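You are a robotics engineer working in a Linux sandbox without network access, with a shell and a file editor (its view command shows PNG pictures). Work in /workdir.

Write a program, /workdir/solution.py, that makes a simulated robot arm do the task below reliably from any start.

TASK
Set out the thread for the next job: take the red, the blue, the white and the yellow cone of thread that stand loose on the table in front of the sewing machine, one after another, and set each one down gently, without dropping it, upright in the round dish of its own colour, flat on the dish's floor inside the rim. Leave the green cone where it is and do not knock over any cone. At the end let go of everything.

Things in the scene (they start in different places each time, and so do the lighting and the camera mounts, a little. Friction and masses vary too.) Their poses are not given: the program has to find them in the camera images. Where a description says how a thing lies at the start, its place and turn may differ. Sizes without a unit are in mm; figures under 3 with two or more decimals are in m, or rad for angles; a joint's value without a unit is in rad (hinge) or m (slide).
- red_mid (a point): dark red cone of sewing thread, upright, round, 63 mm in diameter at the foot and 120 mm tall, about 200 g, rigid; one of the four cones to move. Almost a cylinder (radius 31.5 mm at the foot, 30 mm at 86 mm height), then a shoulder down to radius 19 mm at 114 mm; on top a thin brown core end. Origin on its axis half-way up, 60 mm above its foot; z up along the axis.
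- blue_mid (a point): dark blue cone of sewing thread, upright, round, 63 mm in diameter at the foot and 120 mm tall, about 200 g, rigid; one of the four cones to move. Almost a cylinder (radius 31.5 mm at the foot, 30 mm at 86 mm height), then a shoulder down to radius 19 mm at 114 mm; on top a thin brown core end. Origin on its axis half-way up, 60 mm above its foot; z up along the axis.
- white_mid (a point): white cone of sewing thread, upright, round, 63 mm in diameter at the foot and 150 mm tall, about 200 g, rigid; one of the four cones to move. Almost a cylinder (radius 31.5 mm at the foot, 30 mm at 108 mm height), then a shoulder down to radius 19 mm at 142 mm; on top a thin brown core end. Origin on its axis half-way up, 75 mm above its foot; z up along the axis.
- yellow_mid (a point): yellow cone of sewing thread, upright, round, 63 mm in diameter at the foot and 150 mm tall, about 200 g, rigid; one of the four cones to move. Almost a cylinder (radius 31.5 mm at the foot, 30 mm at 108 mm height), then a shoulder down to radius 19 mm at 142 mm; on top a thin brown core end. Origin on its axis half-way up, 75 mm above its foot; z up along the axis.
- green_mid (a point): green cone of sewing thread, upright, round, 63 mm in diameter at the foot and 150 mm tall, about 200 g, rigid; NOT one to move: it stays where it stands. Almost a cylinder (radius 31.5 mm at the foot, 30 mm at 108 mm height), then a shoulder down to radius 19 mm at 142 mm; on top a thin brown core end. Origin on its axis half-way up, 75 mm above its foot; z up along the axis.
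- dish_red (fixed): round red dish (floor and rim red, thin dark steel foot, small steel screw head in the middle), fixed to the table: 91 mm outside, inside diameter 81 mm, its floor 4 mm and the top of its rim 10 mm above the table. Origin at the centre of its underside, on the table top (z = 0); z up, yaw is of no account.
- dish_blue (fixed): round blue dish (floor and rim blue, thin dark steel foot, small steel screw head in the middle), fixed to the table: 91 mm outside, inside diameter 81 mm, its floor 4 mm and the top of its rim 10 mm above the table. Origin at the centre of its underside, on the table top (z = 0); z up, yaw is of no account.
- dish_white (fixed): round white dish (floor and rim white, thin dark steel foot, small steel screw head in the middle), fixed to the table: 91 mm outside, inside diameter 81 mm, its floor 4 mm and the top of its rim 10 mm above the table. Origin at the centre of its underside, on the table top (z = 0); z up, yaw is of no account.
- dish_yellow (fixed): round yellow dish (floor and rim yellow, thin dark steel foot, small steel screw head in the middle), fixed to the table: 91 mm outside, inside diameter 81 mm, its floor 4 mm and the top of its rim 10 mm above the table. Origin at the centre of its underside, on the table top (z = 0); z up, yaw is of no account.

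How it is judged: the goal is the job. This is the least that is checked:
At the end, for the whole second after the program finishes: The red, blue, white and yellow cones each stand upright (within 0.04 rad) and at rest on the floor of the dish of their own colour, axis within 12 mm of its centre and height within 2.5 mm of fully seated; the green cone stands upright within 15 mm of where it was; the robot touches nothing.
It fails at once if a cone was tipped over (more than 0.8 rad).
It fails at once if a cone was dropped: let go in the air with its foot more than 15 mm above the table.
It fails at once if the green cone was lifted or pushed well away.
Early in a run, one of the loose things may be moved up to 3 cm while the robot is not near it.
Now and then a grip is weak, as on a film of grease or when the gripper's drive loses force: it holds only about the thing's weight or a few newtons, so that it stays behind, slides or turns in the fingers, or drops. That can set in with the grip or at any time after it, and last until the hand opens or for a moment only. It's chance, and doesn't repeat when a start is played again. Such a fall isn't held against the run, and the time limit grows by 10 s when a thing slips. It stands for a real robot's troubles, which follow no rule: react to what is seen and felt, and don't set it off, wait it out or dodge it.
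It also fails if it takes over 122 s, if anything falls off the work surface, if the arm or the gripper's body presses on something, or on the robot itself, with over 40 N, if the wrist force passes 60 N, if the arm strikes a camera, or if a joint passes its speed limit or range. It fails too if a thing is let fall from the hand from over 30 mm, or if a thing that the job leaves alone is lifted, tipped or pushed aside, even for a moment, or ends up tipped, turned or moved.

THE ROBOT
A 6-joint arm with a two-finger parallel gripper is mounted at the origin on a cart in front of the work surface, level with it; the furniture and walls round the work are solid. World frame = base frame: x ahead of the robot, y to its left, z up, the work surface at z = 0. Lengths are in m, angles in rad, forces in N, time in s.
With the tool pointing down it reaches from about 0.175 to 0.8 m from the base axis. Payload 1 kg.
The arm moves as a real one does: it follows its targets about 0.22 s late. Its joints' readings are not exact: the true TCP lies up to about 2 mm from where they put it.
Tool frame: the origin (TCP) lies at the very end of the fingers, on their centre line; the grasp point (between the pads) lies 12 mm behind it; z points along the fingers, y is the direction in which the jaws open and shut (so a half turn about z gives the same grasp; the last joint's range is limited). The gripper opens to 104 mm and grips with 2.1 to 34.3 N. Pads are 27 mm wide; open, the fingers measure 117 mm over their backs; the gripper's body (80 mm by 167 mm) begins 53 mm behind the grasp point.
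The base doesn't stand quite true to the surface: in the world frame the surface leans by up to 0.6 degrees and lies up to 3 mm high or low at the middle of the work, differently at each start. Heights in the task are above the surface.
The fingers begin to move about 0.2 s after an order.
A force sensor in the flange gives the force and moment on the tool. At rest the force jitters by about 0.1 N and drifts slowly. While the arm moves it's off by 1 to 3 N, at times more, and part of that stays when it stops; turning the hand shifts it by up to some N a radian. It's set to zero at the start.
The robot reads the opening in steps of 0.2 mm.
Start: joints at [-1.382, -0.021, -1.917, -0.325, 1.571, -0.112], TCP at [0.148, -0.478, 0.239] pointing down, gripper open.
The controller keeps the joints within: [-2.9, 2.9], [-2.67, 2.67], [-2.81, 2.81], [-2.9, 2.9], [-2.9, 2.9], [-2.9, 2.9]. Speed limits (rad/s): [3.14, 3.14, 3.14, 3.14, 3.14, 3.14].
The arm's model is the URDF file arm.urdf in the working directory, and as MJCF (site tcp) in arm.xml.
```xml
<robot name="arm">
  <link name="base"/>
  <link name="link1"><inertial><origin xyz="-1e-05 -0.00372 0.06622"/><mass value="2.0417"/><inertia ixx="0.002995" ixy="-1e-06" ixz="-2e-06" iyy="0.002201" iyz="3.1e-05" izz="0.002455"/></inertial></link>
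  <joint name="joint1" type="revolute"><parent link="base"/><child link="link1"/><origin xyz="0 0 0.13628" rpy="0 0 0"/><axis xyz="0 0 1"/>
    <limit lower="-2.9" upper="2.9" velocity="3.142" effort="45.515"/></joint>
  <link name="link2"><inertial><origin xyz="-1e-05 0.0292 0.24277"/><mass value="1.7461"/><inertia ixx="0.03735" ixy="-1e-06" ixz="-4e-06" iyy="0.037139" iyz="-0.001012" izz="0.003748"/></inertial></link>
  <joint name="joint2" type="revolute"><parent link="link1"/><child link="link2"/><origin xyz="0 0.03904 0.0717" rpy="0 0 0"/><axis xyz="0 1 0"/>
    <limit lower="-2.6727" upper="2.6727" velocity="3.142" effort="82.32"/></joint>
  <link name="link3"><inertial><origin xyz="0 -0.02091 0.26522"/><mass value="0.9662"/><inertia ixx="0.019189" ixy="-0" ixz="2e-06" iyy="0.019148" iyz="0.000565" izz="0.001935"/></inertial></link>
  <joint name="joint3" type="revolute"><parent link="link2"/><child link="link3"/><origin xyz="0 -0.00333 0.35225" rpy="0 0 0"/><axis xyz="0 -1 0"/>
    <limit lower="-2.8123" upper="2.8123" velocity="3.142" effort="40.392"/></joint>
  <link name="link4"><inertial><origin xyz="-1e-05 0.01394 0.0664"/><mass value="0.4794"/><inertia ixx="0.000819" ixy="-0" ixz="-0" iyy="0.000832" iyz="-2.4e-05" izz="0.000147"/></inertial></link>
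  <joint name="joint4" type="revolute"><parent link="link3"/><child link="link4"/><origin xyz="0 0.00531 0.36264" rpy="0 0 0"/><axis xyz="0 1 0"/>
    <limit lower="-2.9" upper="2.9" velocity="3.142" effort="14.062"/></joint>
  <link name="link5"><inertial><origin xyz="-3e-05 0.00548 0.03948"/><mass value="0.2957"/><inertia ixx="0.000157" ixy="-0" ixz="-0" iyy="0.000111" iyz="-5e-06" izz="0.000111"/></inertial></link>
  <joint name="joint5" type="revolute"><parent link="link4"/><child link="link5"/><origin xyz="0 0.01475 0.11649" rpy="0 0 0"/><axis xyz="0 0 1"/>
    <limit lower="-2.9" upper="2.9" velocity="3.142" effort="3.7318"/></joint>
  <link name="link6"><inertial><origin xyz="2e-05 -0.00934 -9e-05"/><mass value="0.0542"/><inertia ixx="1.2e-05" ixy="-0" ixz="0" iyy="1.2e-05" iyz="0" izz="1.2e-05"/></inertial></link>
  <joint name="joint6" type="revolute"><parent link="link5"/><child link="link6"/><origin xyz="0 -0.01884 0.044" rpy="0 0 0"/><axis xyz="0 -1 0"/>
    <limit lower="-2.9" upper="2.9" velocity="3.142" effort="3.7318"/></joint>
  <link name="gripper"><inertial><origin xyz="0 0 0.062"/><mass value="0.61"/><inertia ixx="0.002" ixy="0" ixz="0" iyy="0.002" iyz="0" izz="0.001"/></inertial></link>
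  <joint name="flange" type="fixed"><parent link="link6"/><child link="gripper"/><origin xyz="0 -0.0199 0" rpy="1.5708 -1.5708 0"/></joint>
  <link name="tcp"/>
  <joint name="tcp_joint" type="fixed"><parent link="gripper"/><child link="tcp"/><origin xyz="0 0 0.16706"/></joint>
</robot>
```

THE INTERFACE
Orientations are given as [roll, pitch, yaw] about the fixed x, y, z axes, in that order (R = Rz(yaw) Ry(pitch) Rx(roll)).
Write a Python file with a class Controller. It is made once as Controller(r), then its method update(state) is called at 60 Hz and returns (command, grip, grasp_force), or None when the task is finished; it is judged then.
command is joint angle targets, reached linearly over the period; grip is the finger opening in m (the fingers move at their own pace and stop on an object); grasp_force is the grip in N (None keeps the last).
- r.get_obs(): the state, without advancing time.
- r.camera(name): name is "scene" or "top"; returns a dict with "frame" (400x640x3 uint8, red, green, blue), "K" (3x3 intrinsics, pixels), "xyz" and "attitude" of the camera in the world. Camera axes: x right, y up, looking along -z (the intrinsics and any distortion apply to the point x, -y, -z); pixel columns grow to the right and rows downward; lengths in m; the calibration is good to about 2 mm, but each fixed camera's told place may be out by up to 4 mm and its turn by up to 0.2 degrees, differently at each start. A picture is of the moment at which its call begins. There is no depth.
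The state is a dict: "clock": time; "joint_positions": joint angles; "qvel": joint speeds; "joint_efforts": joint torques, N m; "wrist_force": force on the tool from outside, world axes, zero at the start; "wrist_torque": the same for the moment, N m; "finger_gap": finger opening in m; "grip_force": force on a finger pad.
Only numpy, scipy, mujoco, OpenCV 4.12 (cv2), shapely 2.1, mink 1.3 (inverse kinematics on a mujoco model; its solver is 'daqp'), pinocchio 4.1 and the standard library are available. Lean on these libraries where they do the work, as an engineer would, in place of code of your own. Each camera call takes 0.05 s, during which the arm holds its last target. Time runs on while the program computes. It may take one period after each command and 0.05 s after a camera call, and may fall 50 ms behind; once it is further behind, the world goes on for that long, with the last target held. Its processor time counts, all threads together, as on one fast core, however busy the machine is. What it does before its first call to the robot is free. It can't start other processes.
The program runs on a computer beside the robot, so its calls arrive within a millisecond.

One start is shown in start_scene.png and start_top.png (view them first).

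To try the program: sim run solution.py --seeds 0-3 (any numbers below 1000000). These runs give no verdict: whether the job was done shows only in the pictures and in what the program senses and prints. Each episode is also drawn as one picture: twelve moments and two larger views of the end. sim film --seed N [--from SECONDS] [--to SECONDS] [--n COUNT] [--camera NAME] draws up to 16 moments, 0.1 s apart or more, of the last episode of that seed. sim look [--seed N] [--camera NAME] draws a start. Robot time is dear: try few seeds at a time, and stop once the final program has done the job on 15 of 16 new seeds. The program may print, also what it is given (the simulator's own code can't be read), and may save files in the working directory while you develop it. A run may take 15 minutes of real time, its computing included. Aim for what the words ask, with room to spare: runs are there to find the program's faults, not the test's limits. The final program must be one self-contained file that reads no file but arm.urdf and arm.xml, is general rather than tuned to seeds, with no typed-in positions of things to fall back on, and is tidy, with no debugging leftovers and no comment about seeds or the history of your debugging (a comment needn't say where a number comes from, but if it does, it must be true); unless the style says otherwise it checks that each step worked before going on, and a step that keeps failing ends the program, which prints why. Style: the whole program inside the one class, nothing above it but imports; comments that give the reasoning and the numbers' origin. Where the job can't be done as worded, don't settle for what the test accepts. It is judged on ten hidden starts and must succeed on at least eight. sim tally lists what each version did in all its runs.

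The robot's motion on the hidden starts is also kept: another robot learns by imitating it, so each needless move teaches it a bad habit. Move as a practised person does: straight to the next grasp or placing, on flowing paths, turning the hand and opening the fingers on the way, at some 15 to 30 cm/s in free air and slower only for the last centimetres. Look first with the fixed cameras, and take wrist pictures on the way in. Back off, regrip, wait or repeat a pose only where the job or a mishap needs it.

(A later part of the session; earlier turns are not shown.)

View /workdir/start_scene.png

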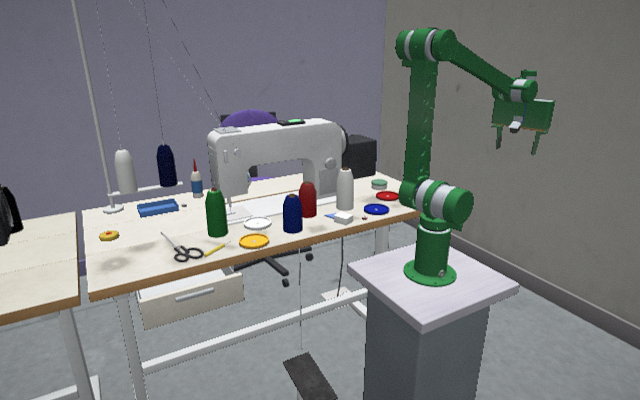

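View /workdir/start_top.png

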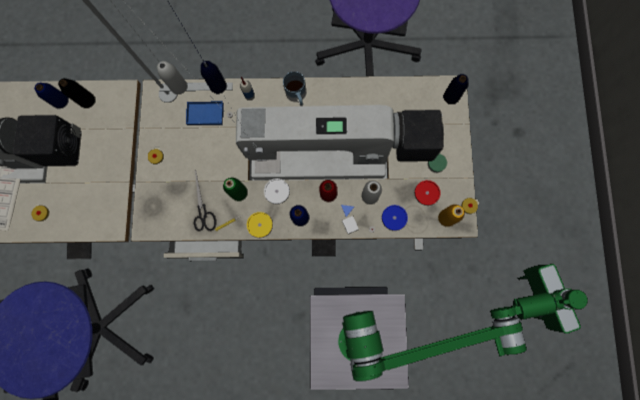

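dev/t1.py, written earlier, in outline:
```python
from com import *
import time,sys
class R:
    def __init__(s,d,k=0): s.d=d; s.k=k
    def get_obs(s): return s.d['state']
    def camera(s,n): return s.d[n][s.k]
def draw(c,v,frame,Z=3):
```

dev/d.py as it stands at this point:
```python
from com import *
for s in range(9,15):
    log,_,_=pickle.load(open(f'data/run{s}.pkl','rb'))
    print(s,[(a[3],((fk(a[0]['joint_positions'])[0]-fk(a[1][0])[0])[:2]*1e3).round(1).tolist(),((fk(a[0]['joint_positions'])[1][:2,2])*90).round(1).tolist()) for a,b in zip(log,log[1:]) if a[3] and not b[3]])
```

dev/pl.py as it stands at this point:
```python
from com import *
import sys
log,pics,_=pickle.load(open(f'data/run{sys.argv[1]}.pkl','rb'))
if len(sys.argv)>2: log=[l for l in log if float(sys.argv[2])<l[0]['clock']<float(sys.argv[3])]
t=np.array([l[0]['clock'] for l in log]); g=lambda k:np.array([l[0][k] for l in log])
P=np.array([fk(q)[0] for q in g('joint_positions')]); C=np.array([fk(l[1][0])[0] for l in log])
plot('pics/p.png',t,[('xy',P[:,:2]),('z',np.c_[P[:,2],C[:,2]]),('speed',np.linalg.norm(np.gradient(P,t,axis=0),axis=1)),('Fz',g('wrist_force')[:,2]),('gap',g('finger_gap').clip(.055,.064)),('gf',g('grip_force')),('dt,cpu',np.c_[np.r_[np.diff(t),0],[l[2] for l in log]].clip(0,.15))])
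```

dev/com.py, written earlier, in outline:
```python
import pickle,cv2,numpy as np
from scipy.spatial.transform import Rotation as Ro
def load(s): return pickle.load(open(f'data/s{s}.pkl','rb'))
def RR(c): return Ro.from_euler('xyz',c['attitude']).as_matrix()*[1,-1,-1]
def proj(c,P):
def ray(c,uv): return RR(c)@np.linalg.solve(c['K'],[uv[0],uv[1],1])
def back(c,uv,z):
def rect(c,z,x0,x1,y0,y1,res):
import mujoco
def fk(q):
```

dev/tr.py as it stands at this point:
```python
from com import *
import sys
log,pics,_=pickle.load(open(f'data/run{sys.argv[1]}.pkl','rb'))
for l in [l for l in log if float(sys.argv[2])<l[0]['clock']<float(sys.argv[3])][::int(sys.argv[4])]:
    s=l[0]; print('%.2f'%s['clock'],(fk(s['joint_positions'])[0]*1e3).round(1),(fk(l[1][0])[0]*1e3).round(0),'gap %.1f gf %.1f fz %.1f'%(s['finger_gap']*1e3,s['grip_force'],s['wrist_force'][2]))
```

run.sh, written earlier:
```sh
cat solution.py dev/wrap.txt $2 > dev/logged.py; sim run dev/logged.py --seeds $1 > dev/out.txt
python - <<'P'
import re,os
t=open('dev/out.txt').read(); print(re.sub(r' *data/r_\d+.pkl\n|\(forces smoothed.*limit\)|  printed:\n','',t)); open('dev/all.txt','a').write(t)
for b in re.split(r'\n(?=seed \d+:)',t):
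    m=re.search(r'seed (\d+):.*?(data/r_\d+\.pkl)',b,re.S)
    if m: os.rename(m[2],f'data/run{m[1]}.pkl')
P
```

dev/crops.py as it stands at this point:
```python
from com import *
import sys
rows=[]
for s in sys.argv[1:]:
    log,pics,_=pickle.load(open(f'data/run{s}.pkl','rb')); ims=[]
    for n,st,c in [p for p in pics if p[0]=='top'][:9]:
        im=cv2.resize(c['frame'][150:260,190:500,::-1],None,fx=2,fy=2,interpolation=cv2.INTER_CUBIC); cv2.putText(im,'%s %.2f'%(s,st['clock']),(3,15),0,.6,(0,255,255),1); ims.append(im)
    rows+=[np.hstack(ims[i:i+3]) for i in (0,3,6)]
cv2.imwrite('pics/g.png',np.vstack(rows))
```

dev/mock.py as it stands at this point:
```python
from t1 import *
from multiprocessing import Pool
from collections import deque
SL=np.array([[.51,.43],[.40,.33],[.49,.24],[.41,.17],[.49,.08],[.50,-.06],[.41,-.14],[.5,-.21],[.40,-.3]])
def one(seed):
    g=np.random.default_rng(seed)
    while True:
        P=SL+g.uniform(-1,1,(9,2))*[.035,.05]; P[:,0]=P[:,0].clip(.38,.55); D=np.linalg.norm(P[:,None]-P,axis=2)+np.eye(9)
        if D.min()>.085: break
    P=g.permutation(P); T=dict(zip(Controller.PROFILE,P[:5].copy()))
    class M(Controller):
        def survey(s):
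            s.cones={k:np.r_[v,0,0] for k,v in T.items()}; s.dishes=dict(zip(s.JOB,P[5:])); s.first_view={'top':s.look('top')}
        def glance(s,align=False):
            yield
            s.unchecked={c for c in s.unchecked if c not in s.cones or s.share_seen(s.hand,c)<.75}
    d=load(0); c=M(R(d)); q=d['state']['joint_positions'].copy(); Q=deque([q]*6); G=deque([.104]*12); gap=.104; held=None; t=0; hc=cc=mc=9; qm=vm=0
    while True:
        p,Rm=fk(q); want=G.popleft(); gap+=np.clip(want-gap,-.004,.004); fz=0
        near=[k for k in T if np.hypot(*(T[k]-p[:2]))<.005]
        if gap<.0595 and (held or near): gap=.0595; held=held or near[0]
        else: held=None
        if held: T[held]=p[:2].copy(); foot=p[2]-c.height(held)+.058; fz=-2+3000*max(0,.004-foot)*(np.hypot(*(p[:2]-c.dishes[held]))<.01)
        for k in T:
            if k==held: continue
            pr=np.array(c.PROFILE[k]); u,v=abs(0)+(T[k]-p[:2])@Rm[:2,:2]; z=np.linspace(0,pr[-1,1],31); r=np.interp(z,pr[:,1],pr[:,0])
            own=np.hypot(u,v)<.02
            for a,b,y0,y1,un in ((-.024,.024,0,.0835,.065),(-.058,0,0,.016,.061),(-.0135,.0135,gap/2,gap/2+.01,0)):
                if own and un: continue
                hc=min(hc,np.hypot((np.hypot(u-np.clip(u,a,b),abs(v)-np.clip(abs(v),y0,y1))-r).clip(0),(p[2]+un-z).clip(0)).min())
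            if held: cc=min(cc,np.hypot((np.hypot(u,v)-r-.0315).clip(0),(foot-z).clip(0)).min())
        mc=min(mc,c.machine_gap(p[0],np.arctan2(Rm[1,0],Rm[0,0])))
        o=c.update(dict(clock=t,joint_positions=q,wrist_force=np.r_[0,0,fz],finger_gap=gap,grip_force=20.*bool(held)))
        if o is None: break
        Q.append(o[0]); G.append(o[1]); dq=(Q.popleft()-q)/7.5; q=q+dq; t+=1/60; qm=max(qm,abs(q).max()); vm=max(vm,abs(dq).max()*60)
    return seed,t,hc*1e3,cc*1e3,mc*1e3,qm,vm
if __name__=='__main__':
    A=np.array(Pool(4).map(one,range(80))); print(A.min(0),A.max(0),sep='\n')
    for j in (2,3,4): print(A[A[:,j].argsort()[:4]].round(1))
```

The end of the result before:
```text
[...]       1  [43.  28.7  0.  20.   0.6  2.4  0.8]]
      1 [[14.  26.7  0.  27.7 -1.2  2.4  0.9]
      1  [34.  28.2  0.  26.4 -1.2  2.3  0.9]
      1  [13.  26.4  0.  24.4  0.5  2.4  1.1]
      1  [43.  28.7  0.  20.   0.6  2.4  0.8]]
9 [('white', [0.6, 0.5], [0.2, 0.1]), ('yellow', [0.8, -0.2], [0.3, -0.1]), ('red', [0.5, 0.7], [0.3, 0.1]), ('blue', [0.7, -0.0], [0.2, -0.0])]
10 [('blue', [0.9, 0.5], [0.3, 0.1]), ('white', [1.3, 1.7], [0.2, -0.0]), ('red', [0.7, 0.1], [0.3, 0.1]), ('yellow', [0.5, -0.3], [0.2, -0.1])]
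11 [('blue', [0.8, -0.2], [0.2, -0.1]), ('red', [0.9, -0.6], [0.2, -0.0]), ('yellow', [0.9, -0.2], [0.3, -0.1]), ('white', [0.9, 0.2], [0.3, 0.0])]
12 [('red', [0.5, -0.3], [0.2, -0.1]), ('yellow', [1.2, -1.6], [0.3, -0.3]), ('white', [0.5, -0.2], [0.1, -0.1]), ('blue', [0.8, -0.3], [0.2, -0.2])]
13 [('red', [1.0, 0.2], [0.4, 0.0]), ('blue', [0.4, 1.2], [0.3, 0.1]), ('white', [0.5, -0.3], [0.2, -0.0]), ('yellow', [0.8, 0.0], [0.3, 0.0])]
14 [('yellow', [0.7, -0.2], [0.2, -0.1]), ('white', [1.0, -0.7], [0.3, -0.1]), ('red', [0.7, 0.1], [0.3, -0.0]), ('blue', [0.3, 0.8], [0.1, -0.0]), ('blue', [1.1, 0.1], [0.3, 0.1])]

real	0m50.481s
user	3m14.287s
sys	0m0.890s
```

```bash
cd /workdir; sed -i 's/if own and un: continue/if own and (un or (gap<.1 and np.hypot(u,v)<.002)): continue/' dev/mock.py; OMP_NUM_THREADS=1 OPENBLAS_NUM_THREADS=1 python dev/mock.py | uniq -c | head -7
cat > dev/d.py <<'E'
from t1 import *
C=[]
for s in range(12):
    d=load(s); c=Controller(R(d)); c.survey(); C.append((c,d))
rows=[]
for n in ('top','scene'):
    Y,Z=np.meshgrid(np.arange(.42,-.33,-.0004),np.arange(.32,-.02,-.0004)); P=np.stack([Y*0+.585,Y,Z],-1); A=[]
    for c,d in C:
        uv=c.project(c.first_view[n],P).astype(np.float32); A.append(cv2.remap(d[n][0]['frame'][...,::-1],uv[...,0],uv[...,1],cv2.INTER_CUBIC))
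    im=(255*(np.mean(A,0)/255)**.7).astype(np.uint8); im[50::125,::3]=(0,255,255); im[::3,50::125]=(0,255,255); rows.append(im)
cv2.imwrite('pics/g.png',np.vstack(rows))
E
OMP_NUM_THREADS=1 python dev/d.py
```

View /workdir/pics/g.png

```text
     80 All four cones stand in their dishes.
      1 [ 0.     22.2167  5.2018 17.6328 -1.2242  2.2302  0.7269]
      1 [79.     29.85   21.3777 76.5742 37.3943  2.5095  1.8479]
      1 [[60.  26.7  5.2 22.2 19.9  2.4  0.8]
      1  [79.  26.7  5.8 20.4 28.2  2.3  1.2]
      1  [19.  24.6  7.4 27.7  3.4  2.4  0.9]
      1  [32.  26.6 11.  29.3 37.4  2.3  0.9]]
```

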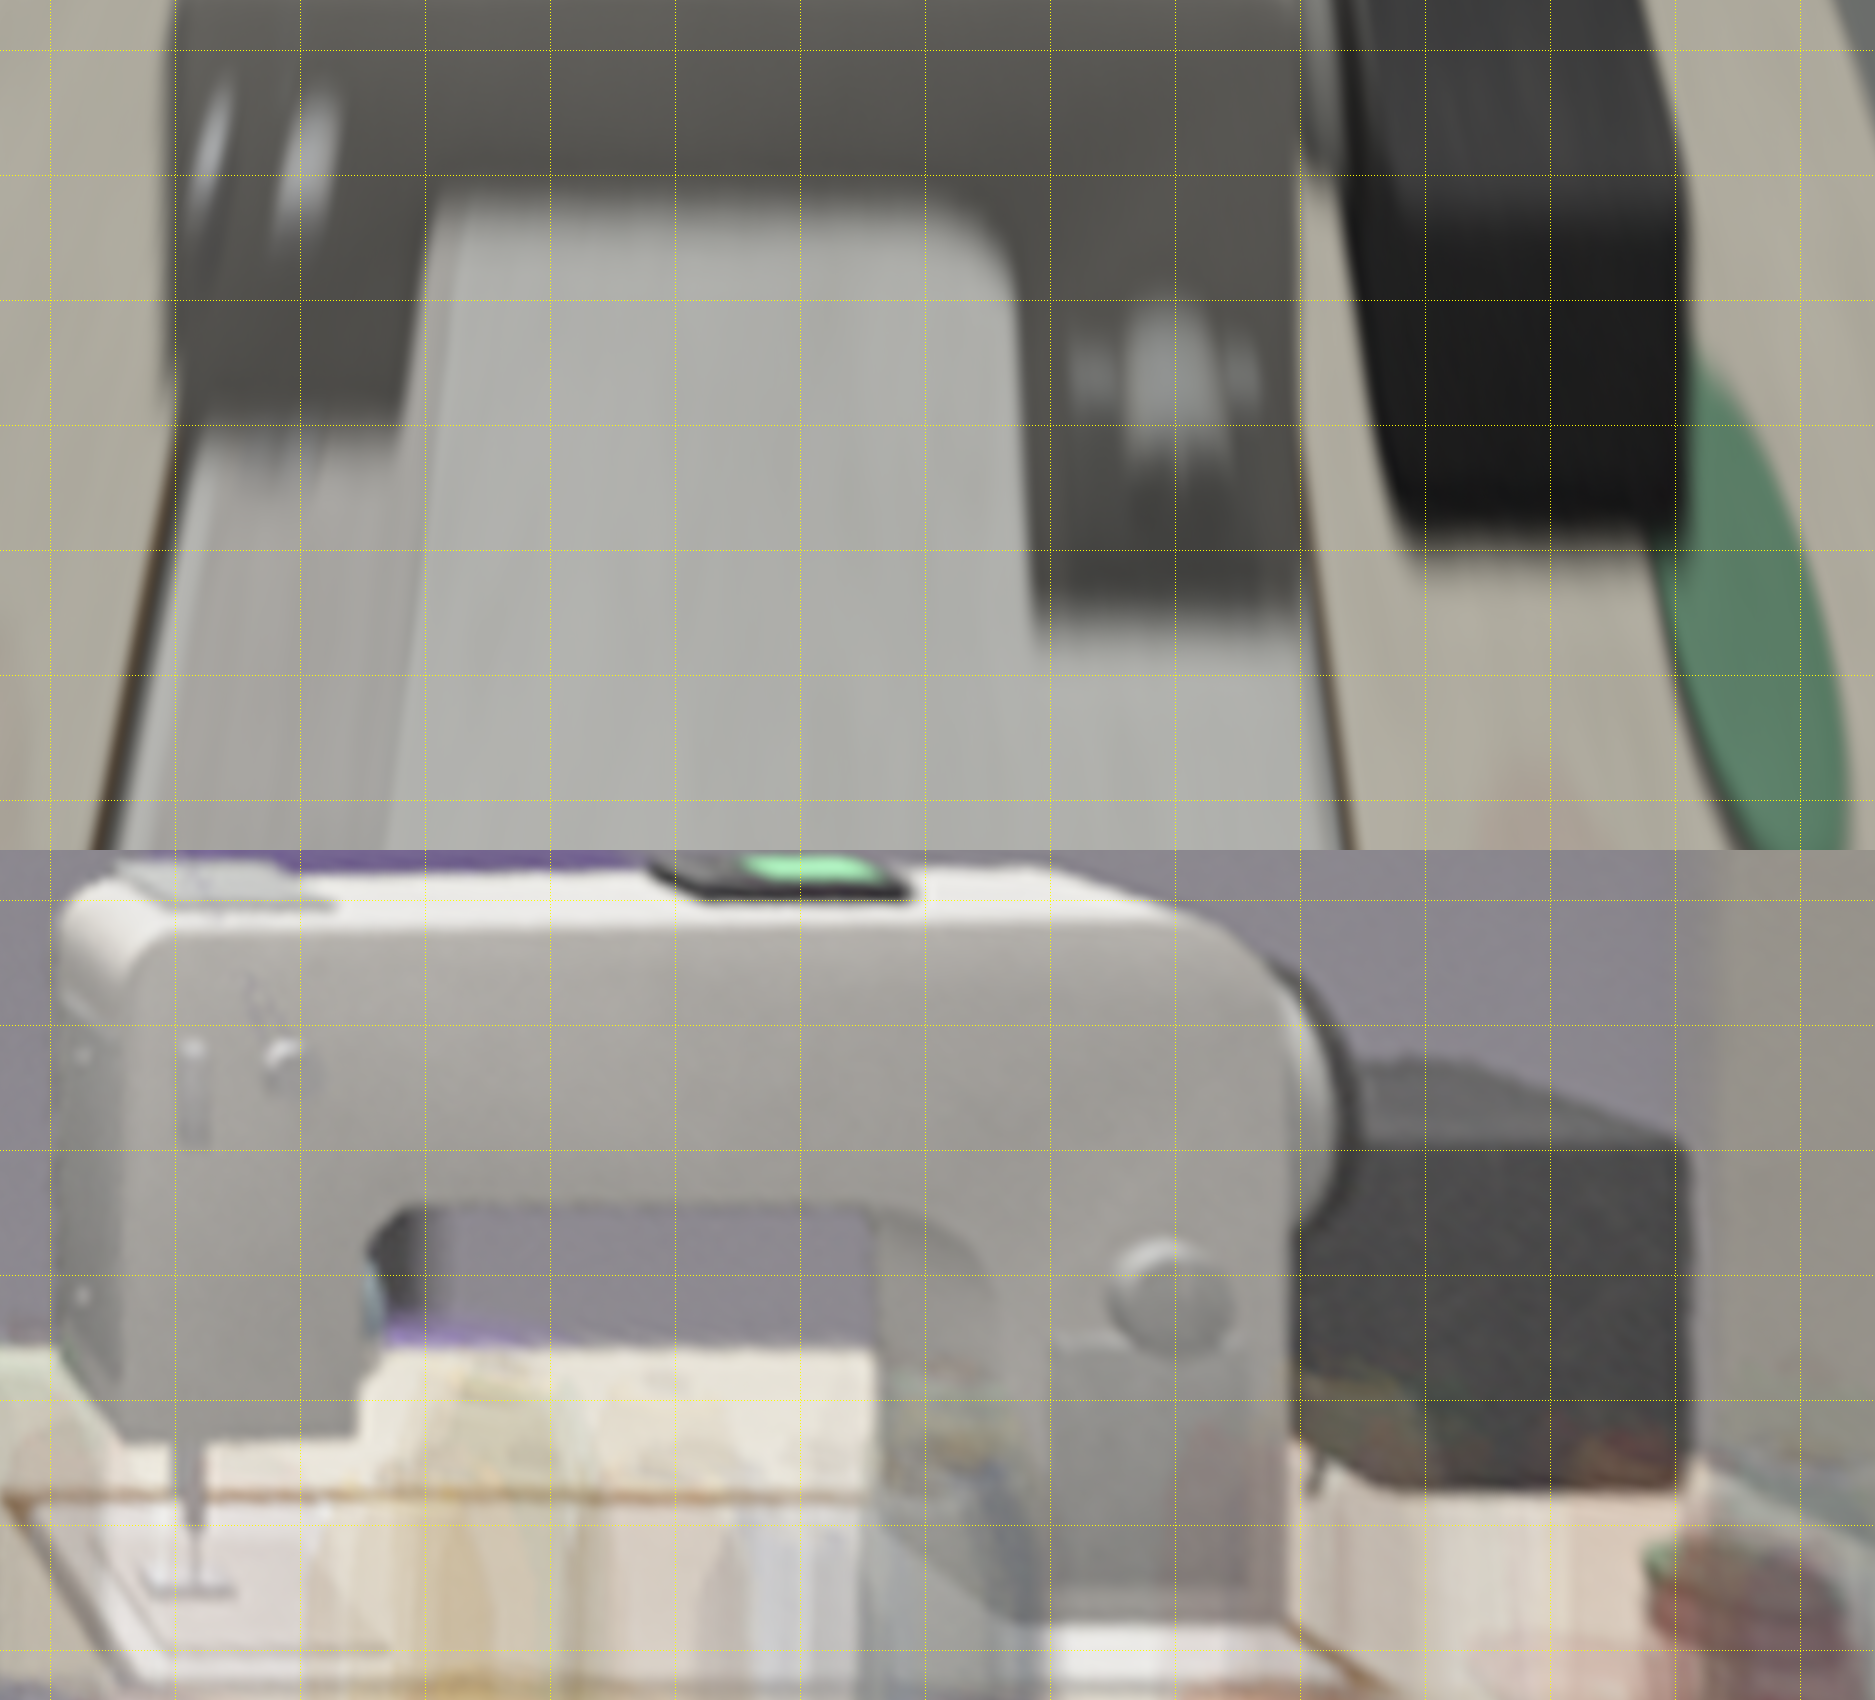

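```bash
cd /workdir; cat > dev/inject.txt <<'E'

Logged=Controller
class Controller(Logged):
    n=0; t0=0
    def carry(s,c,g):
        s.n+=1; s.t0=s.state['clock']; s.on=False
        return (yield from Logged.carry(s,c,g))
    def update(s,st):
        dt=st['clock']-s.t0
        if s.held:
            if s.n==1 and dt>.55 or s.n==2 and dt>1.0 or s.n==3 and dt>1 and len(s.path)<70: s.on=True
            if s.on: st=dict(st,grip_force=10.)
        o=Logged.update(s,st)
        if o and s.held and s.n==4 and 1.1<dt<1.35: o=(o[0],.07,o[2])
        return o
E
bash dev/run.sh 13-14 dev/inject.txt; python dev/pl.py 13
```

View /workdir/pics/p.png

```text
seed 13: ran (43.73 s, 0.97 s of it while the program computed)
  peaks : {'wrist_N': 5.46, 'joint_speed': 0.33}
    The red cone: the grip was weak, so it was put back.
    The white cone: it slipped out of the fingers.
    The white cone: the fingers did not close properly on it.
    All four cones stand in their dishes.
    0.00 plane [-1.2 -2.2  1.4]
    4.00 track yellow MOVED [ 14.7 -20.4   0.    0. ]
    4.58 hold red dz 1.6 yaw 0.52
    5.62 hold red dz -4.7 yaw 0.52
    5.62 WEAK the grip was weak, so it was put back [10. 59.]
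    12.30 hold red dz 3.3 yaw 0.17
    12.30 WEAK delivered [10.  58.4]
    15.13 track red CHECK [0.9 3.6 0.  0. ]
    17.18 hold blue dz 4.0 yaw 0.52
    17.18 WEAK delivered [10.  59.1]
    21.55 hold white dz 66.3 yaw 0.52
    21.55 WEAK it slipped out of the fingers [ 0.  52.5]
    21.67 track blue CHECK [0.4 1.9 0.  0. ]
    23.33 track white CHECK [ 86.3 275.2 -63.1 -43.3]
    28.34 hold yellow dz 0.4 yaw 0.44
    31.18 track yellow CHECK [ 1.1 -0.   0.   0. ]
    33.27 track white CHECK [ -64.2 -566.1   63.1   43.3]
    40.58 hold white dz 0.4 yaw 0.44
    42.42 track white CHECK [ 1.8 -0.5  0.   0. ]
seed 14: ran (41.75 s, 0.48 s of it while the program computed)
  peaks : {'wrist_N': 5.66, 'joint_speed': 0.27}
    The yellow cone: the grip was weak, so it was put back.
    The white cone: the grip was weak, so it was put back.
    The white cone: it slipped out of the fingers.
    The white cone: the grip was weak, so it was put back.
    All four cones stand in their dishes.
    0.00 plane [-0.7 -1.7 -1.2]
    3.58 align [-0.4 -3.1]
    4.26 hold yellow dz 3.5 yaw -0.17
    5.38 hold yellow dz -3.8 yaw -0.17
    5.38 WEAK the grip was weak, so it was put back [10.  59.7]
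    9.99 hold yellow dz 0.6 yaw -0.17
    9.99 WEAK delivered [10.  59.7]
    12.72 track yellow CHECK [ 3.4 -2.2  0.   0. ]
    12.93 hold white dz -3.1 yaw -0.17
    12.94 hold white dz -3.1 yaw -0.17
    12.94 WEAK the grip was weak, so it was put back [12.2 59.3]
    15.94 hold white dz 67.1 yaw -0.18
    15.94 WEAK it slipped out of the fingers [ 0.  52.5]
    19.02 track white CHECK [ -1.4 -86.9   0.    0. ]
    21.72 hold white dz -3.3 yaw -0.17
    21.73 hold white dz -3.3 yaw -0.17
    21.73 WEAK the grip was weak, so it was put back [16.1 59.3]
    22.88 align [-0. -0.]
    26.18 hold white dz -0.8 yaw -0.17
    31.60 hold red dz 0.8 yaw -0.17
    31.72 track white CHECK [-0.1  1.3  0.   0. ]
    34.33 track red CHECK [ 1.5 -0.2  0.   0. ]
    38.35 hold blue dz -0.8 yaw -0.09
    40.33 track blue CHECK [-2.5  2.2  0.   0. ]
seed 13 drawn, picture: /workdir/pics/film_30_13.png
seed 14 drawn, picture: /workdir/pics/film_30_14.png
2 run
```

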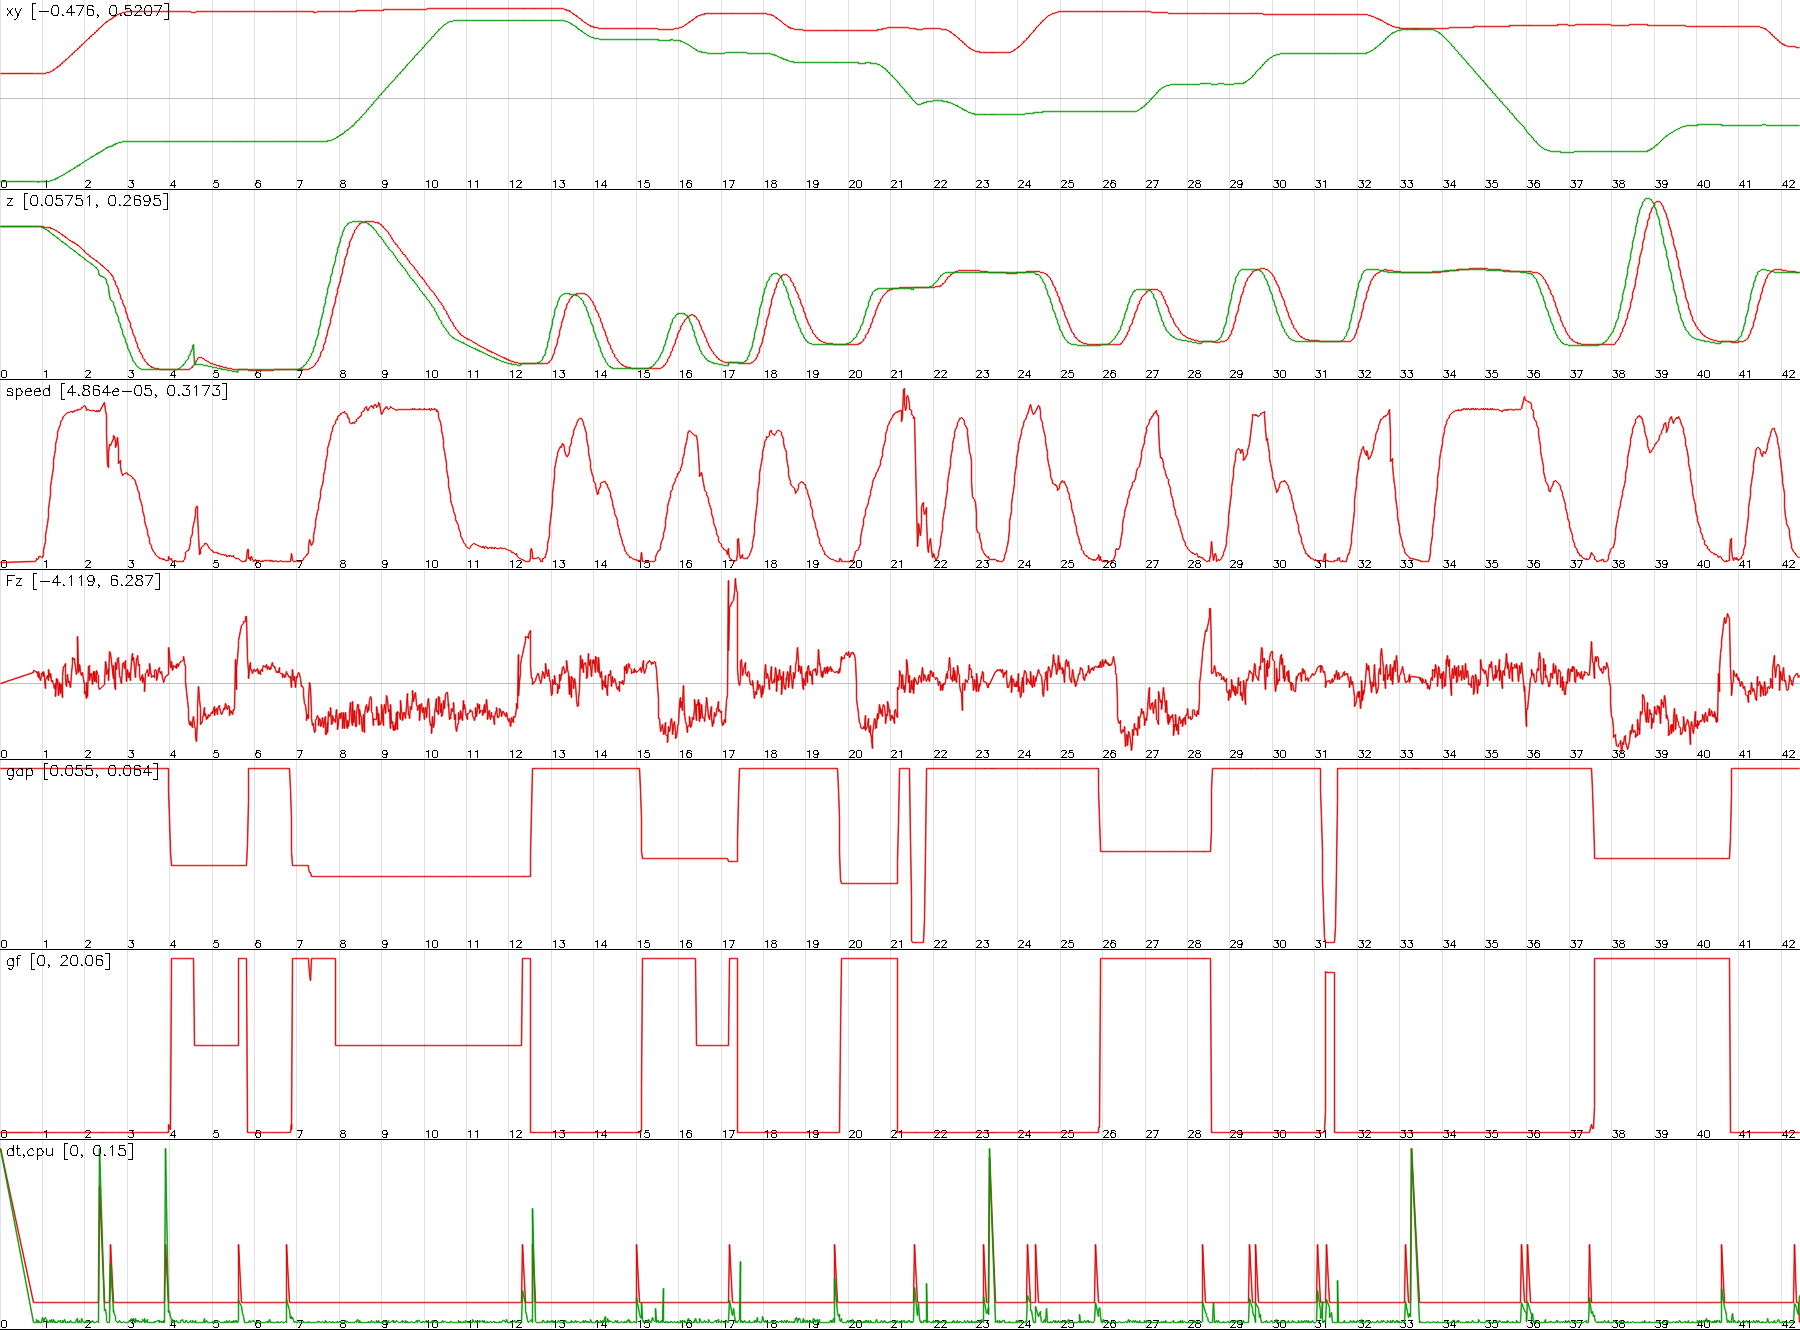

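```bash
cd /workdir; python - <<'E'
import sys; sys.path.insert(0,'dev')
from com import *
log,pics,_=pickle.load(open('data/run13.pkl','rb')); ims=[]
for n,st,c in [p for p in pics if 19<p[1]['clock']<34][:12]:
    im=cv2.resize(c['frame'][150:260,190:500,::-1],None,fx=2,fy=2,interpolation=cv2.INTER_CUBIC); cv2.putText(im,'%.2f'%(st['clock']),(3,15),0,.6,(0,255,255),1); ims.append(im)
cv2.imwrite('pics/g.png',np.vstack([np.hstack(ims[i:i+3]) for i in (0,3,6,9)]))
E
python dev/tr.py 14 21.6 22 2; sim film --seed 13 --from 21 --to 23.2 --n 16 --camera scene
```

View /workdir/pics/g.png

View /workdir/pics/part_4_13.png

```text
21.62 [ 401.7 -178.9   92.1] [ 401. -179.   92.] gap 59.3 gf 20.0 fz 0.3
21.65 [ 401.7 -179.    92. ] [ 401. -179.   92.] gap 59.3 gf 20.0 fz -0.0
21.68 [ 401.6 -179.1   92. ] [ 401. -179.   93.] gap 59.3 gf 20.0 fz 0.4
21.72 [ 401.6 -179.3   92. ] [ 401. -179.   92.] gap 59.3 gf 16.1 fz 0.9
21.75 [ 401.6 -179.2   92. ] [ 401. -179.   92.] gap 59.5 gf 15.2 fz 0.3
21.83 [ 401.6 -179.1   92. ] [ 401. -179.   92.] gap 59.5 gf 15.0 fz 0.9
21.87 [ 401.6 -179.1   92. ] [ 401. -179.   92.] gap 59.5 gf 15.0 fz 0.9
21.90 [ 401.6 -179.1   92. ] [ 401. -179.   92.] gap 59.5 gf 15.0 fz 1.3
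21.93 [ 401.6 -179.1   92. ] [ 401. -179.   92.] gap 59.5 gf 15.0 fz 1.3
21.97 [ 401.3 -178.8   91.7] [ 401. -179.   92.] gap 62.7 gf 0.0 fz -0.0
picture: /workdir/pics/part_4_13.png
```

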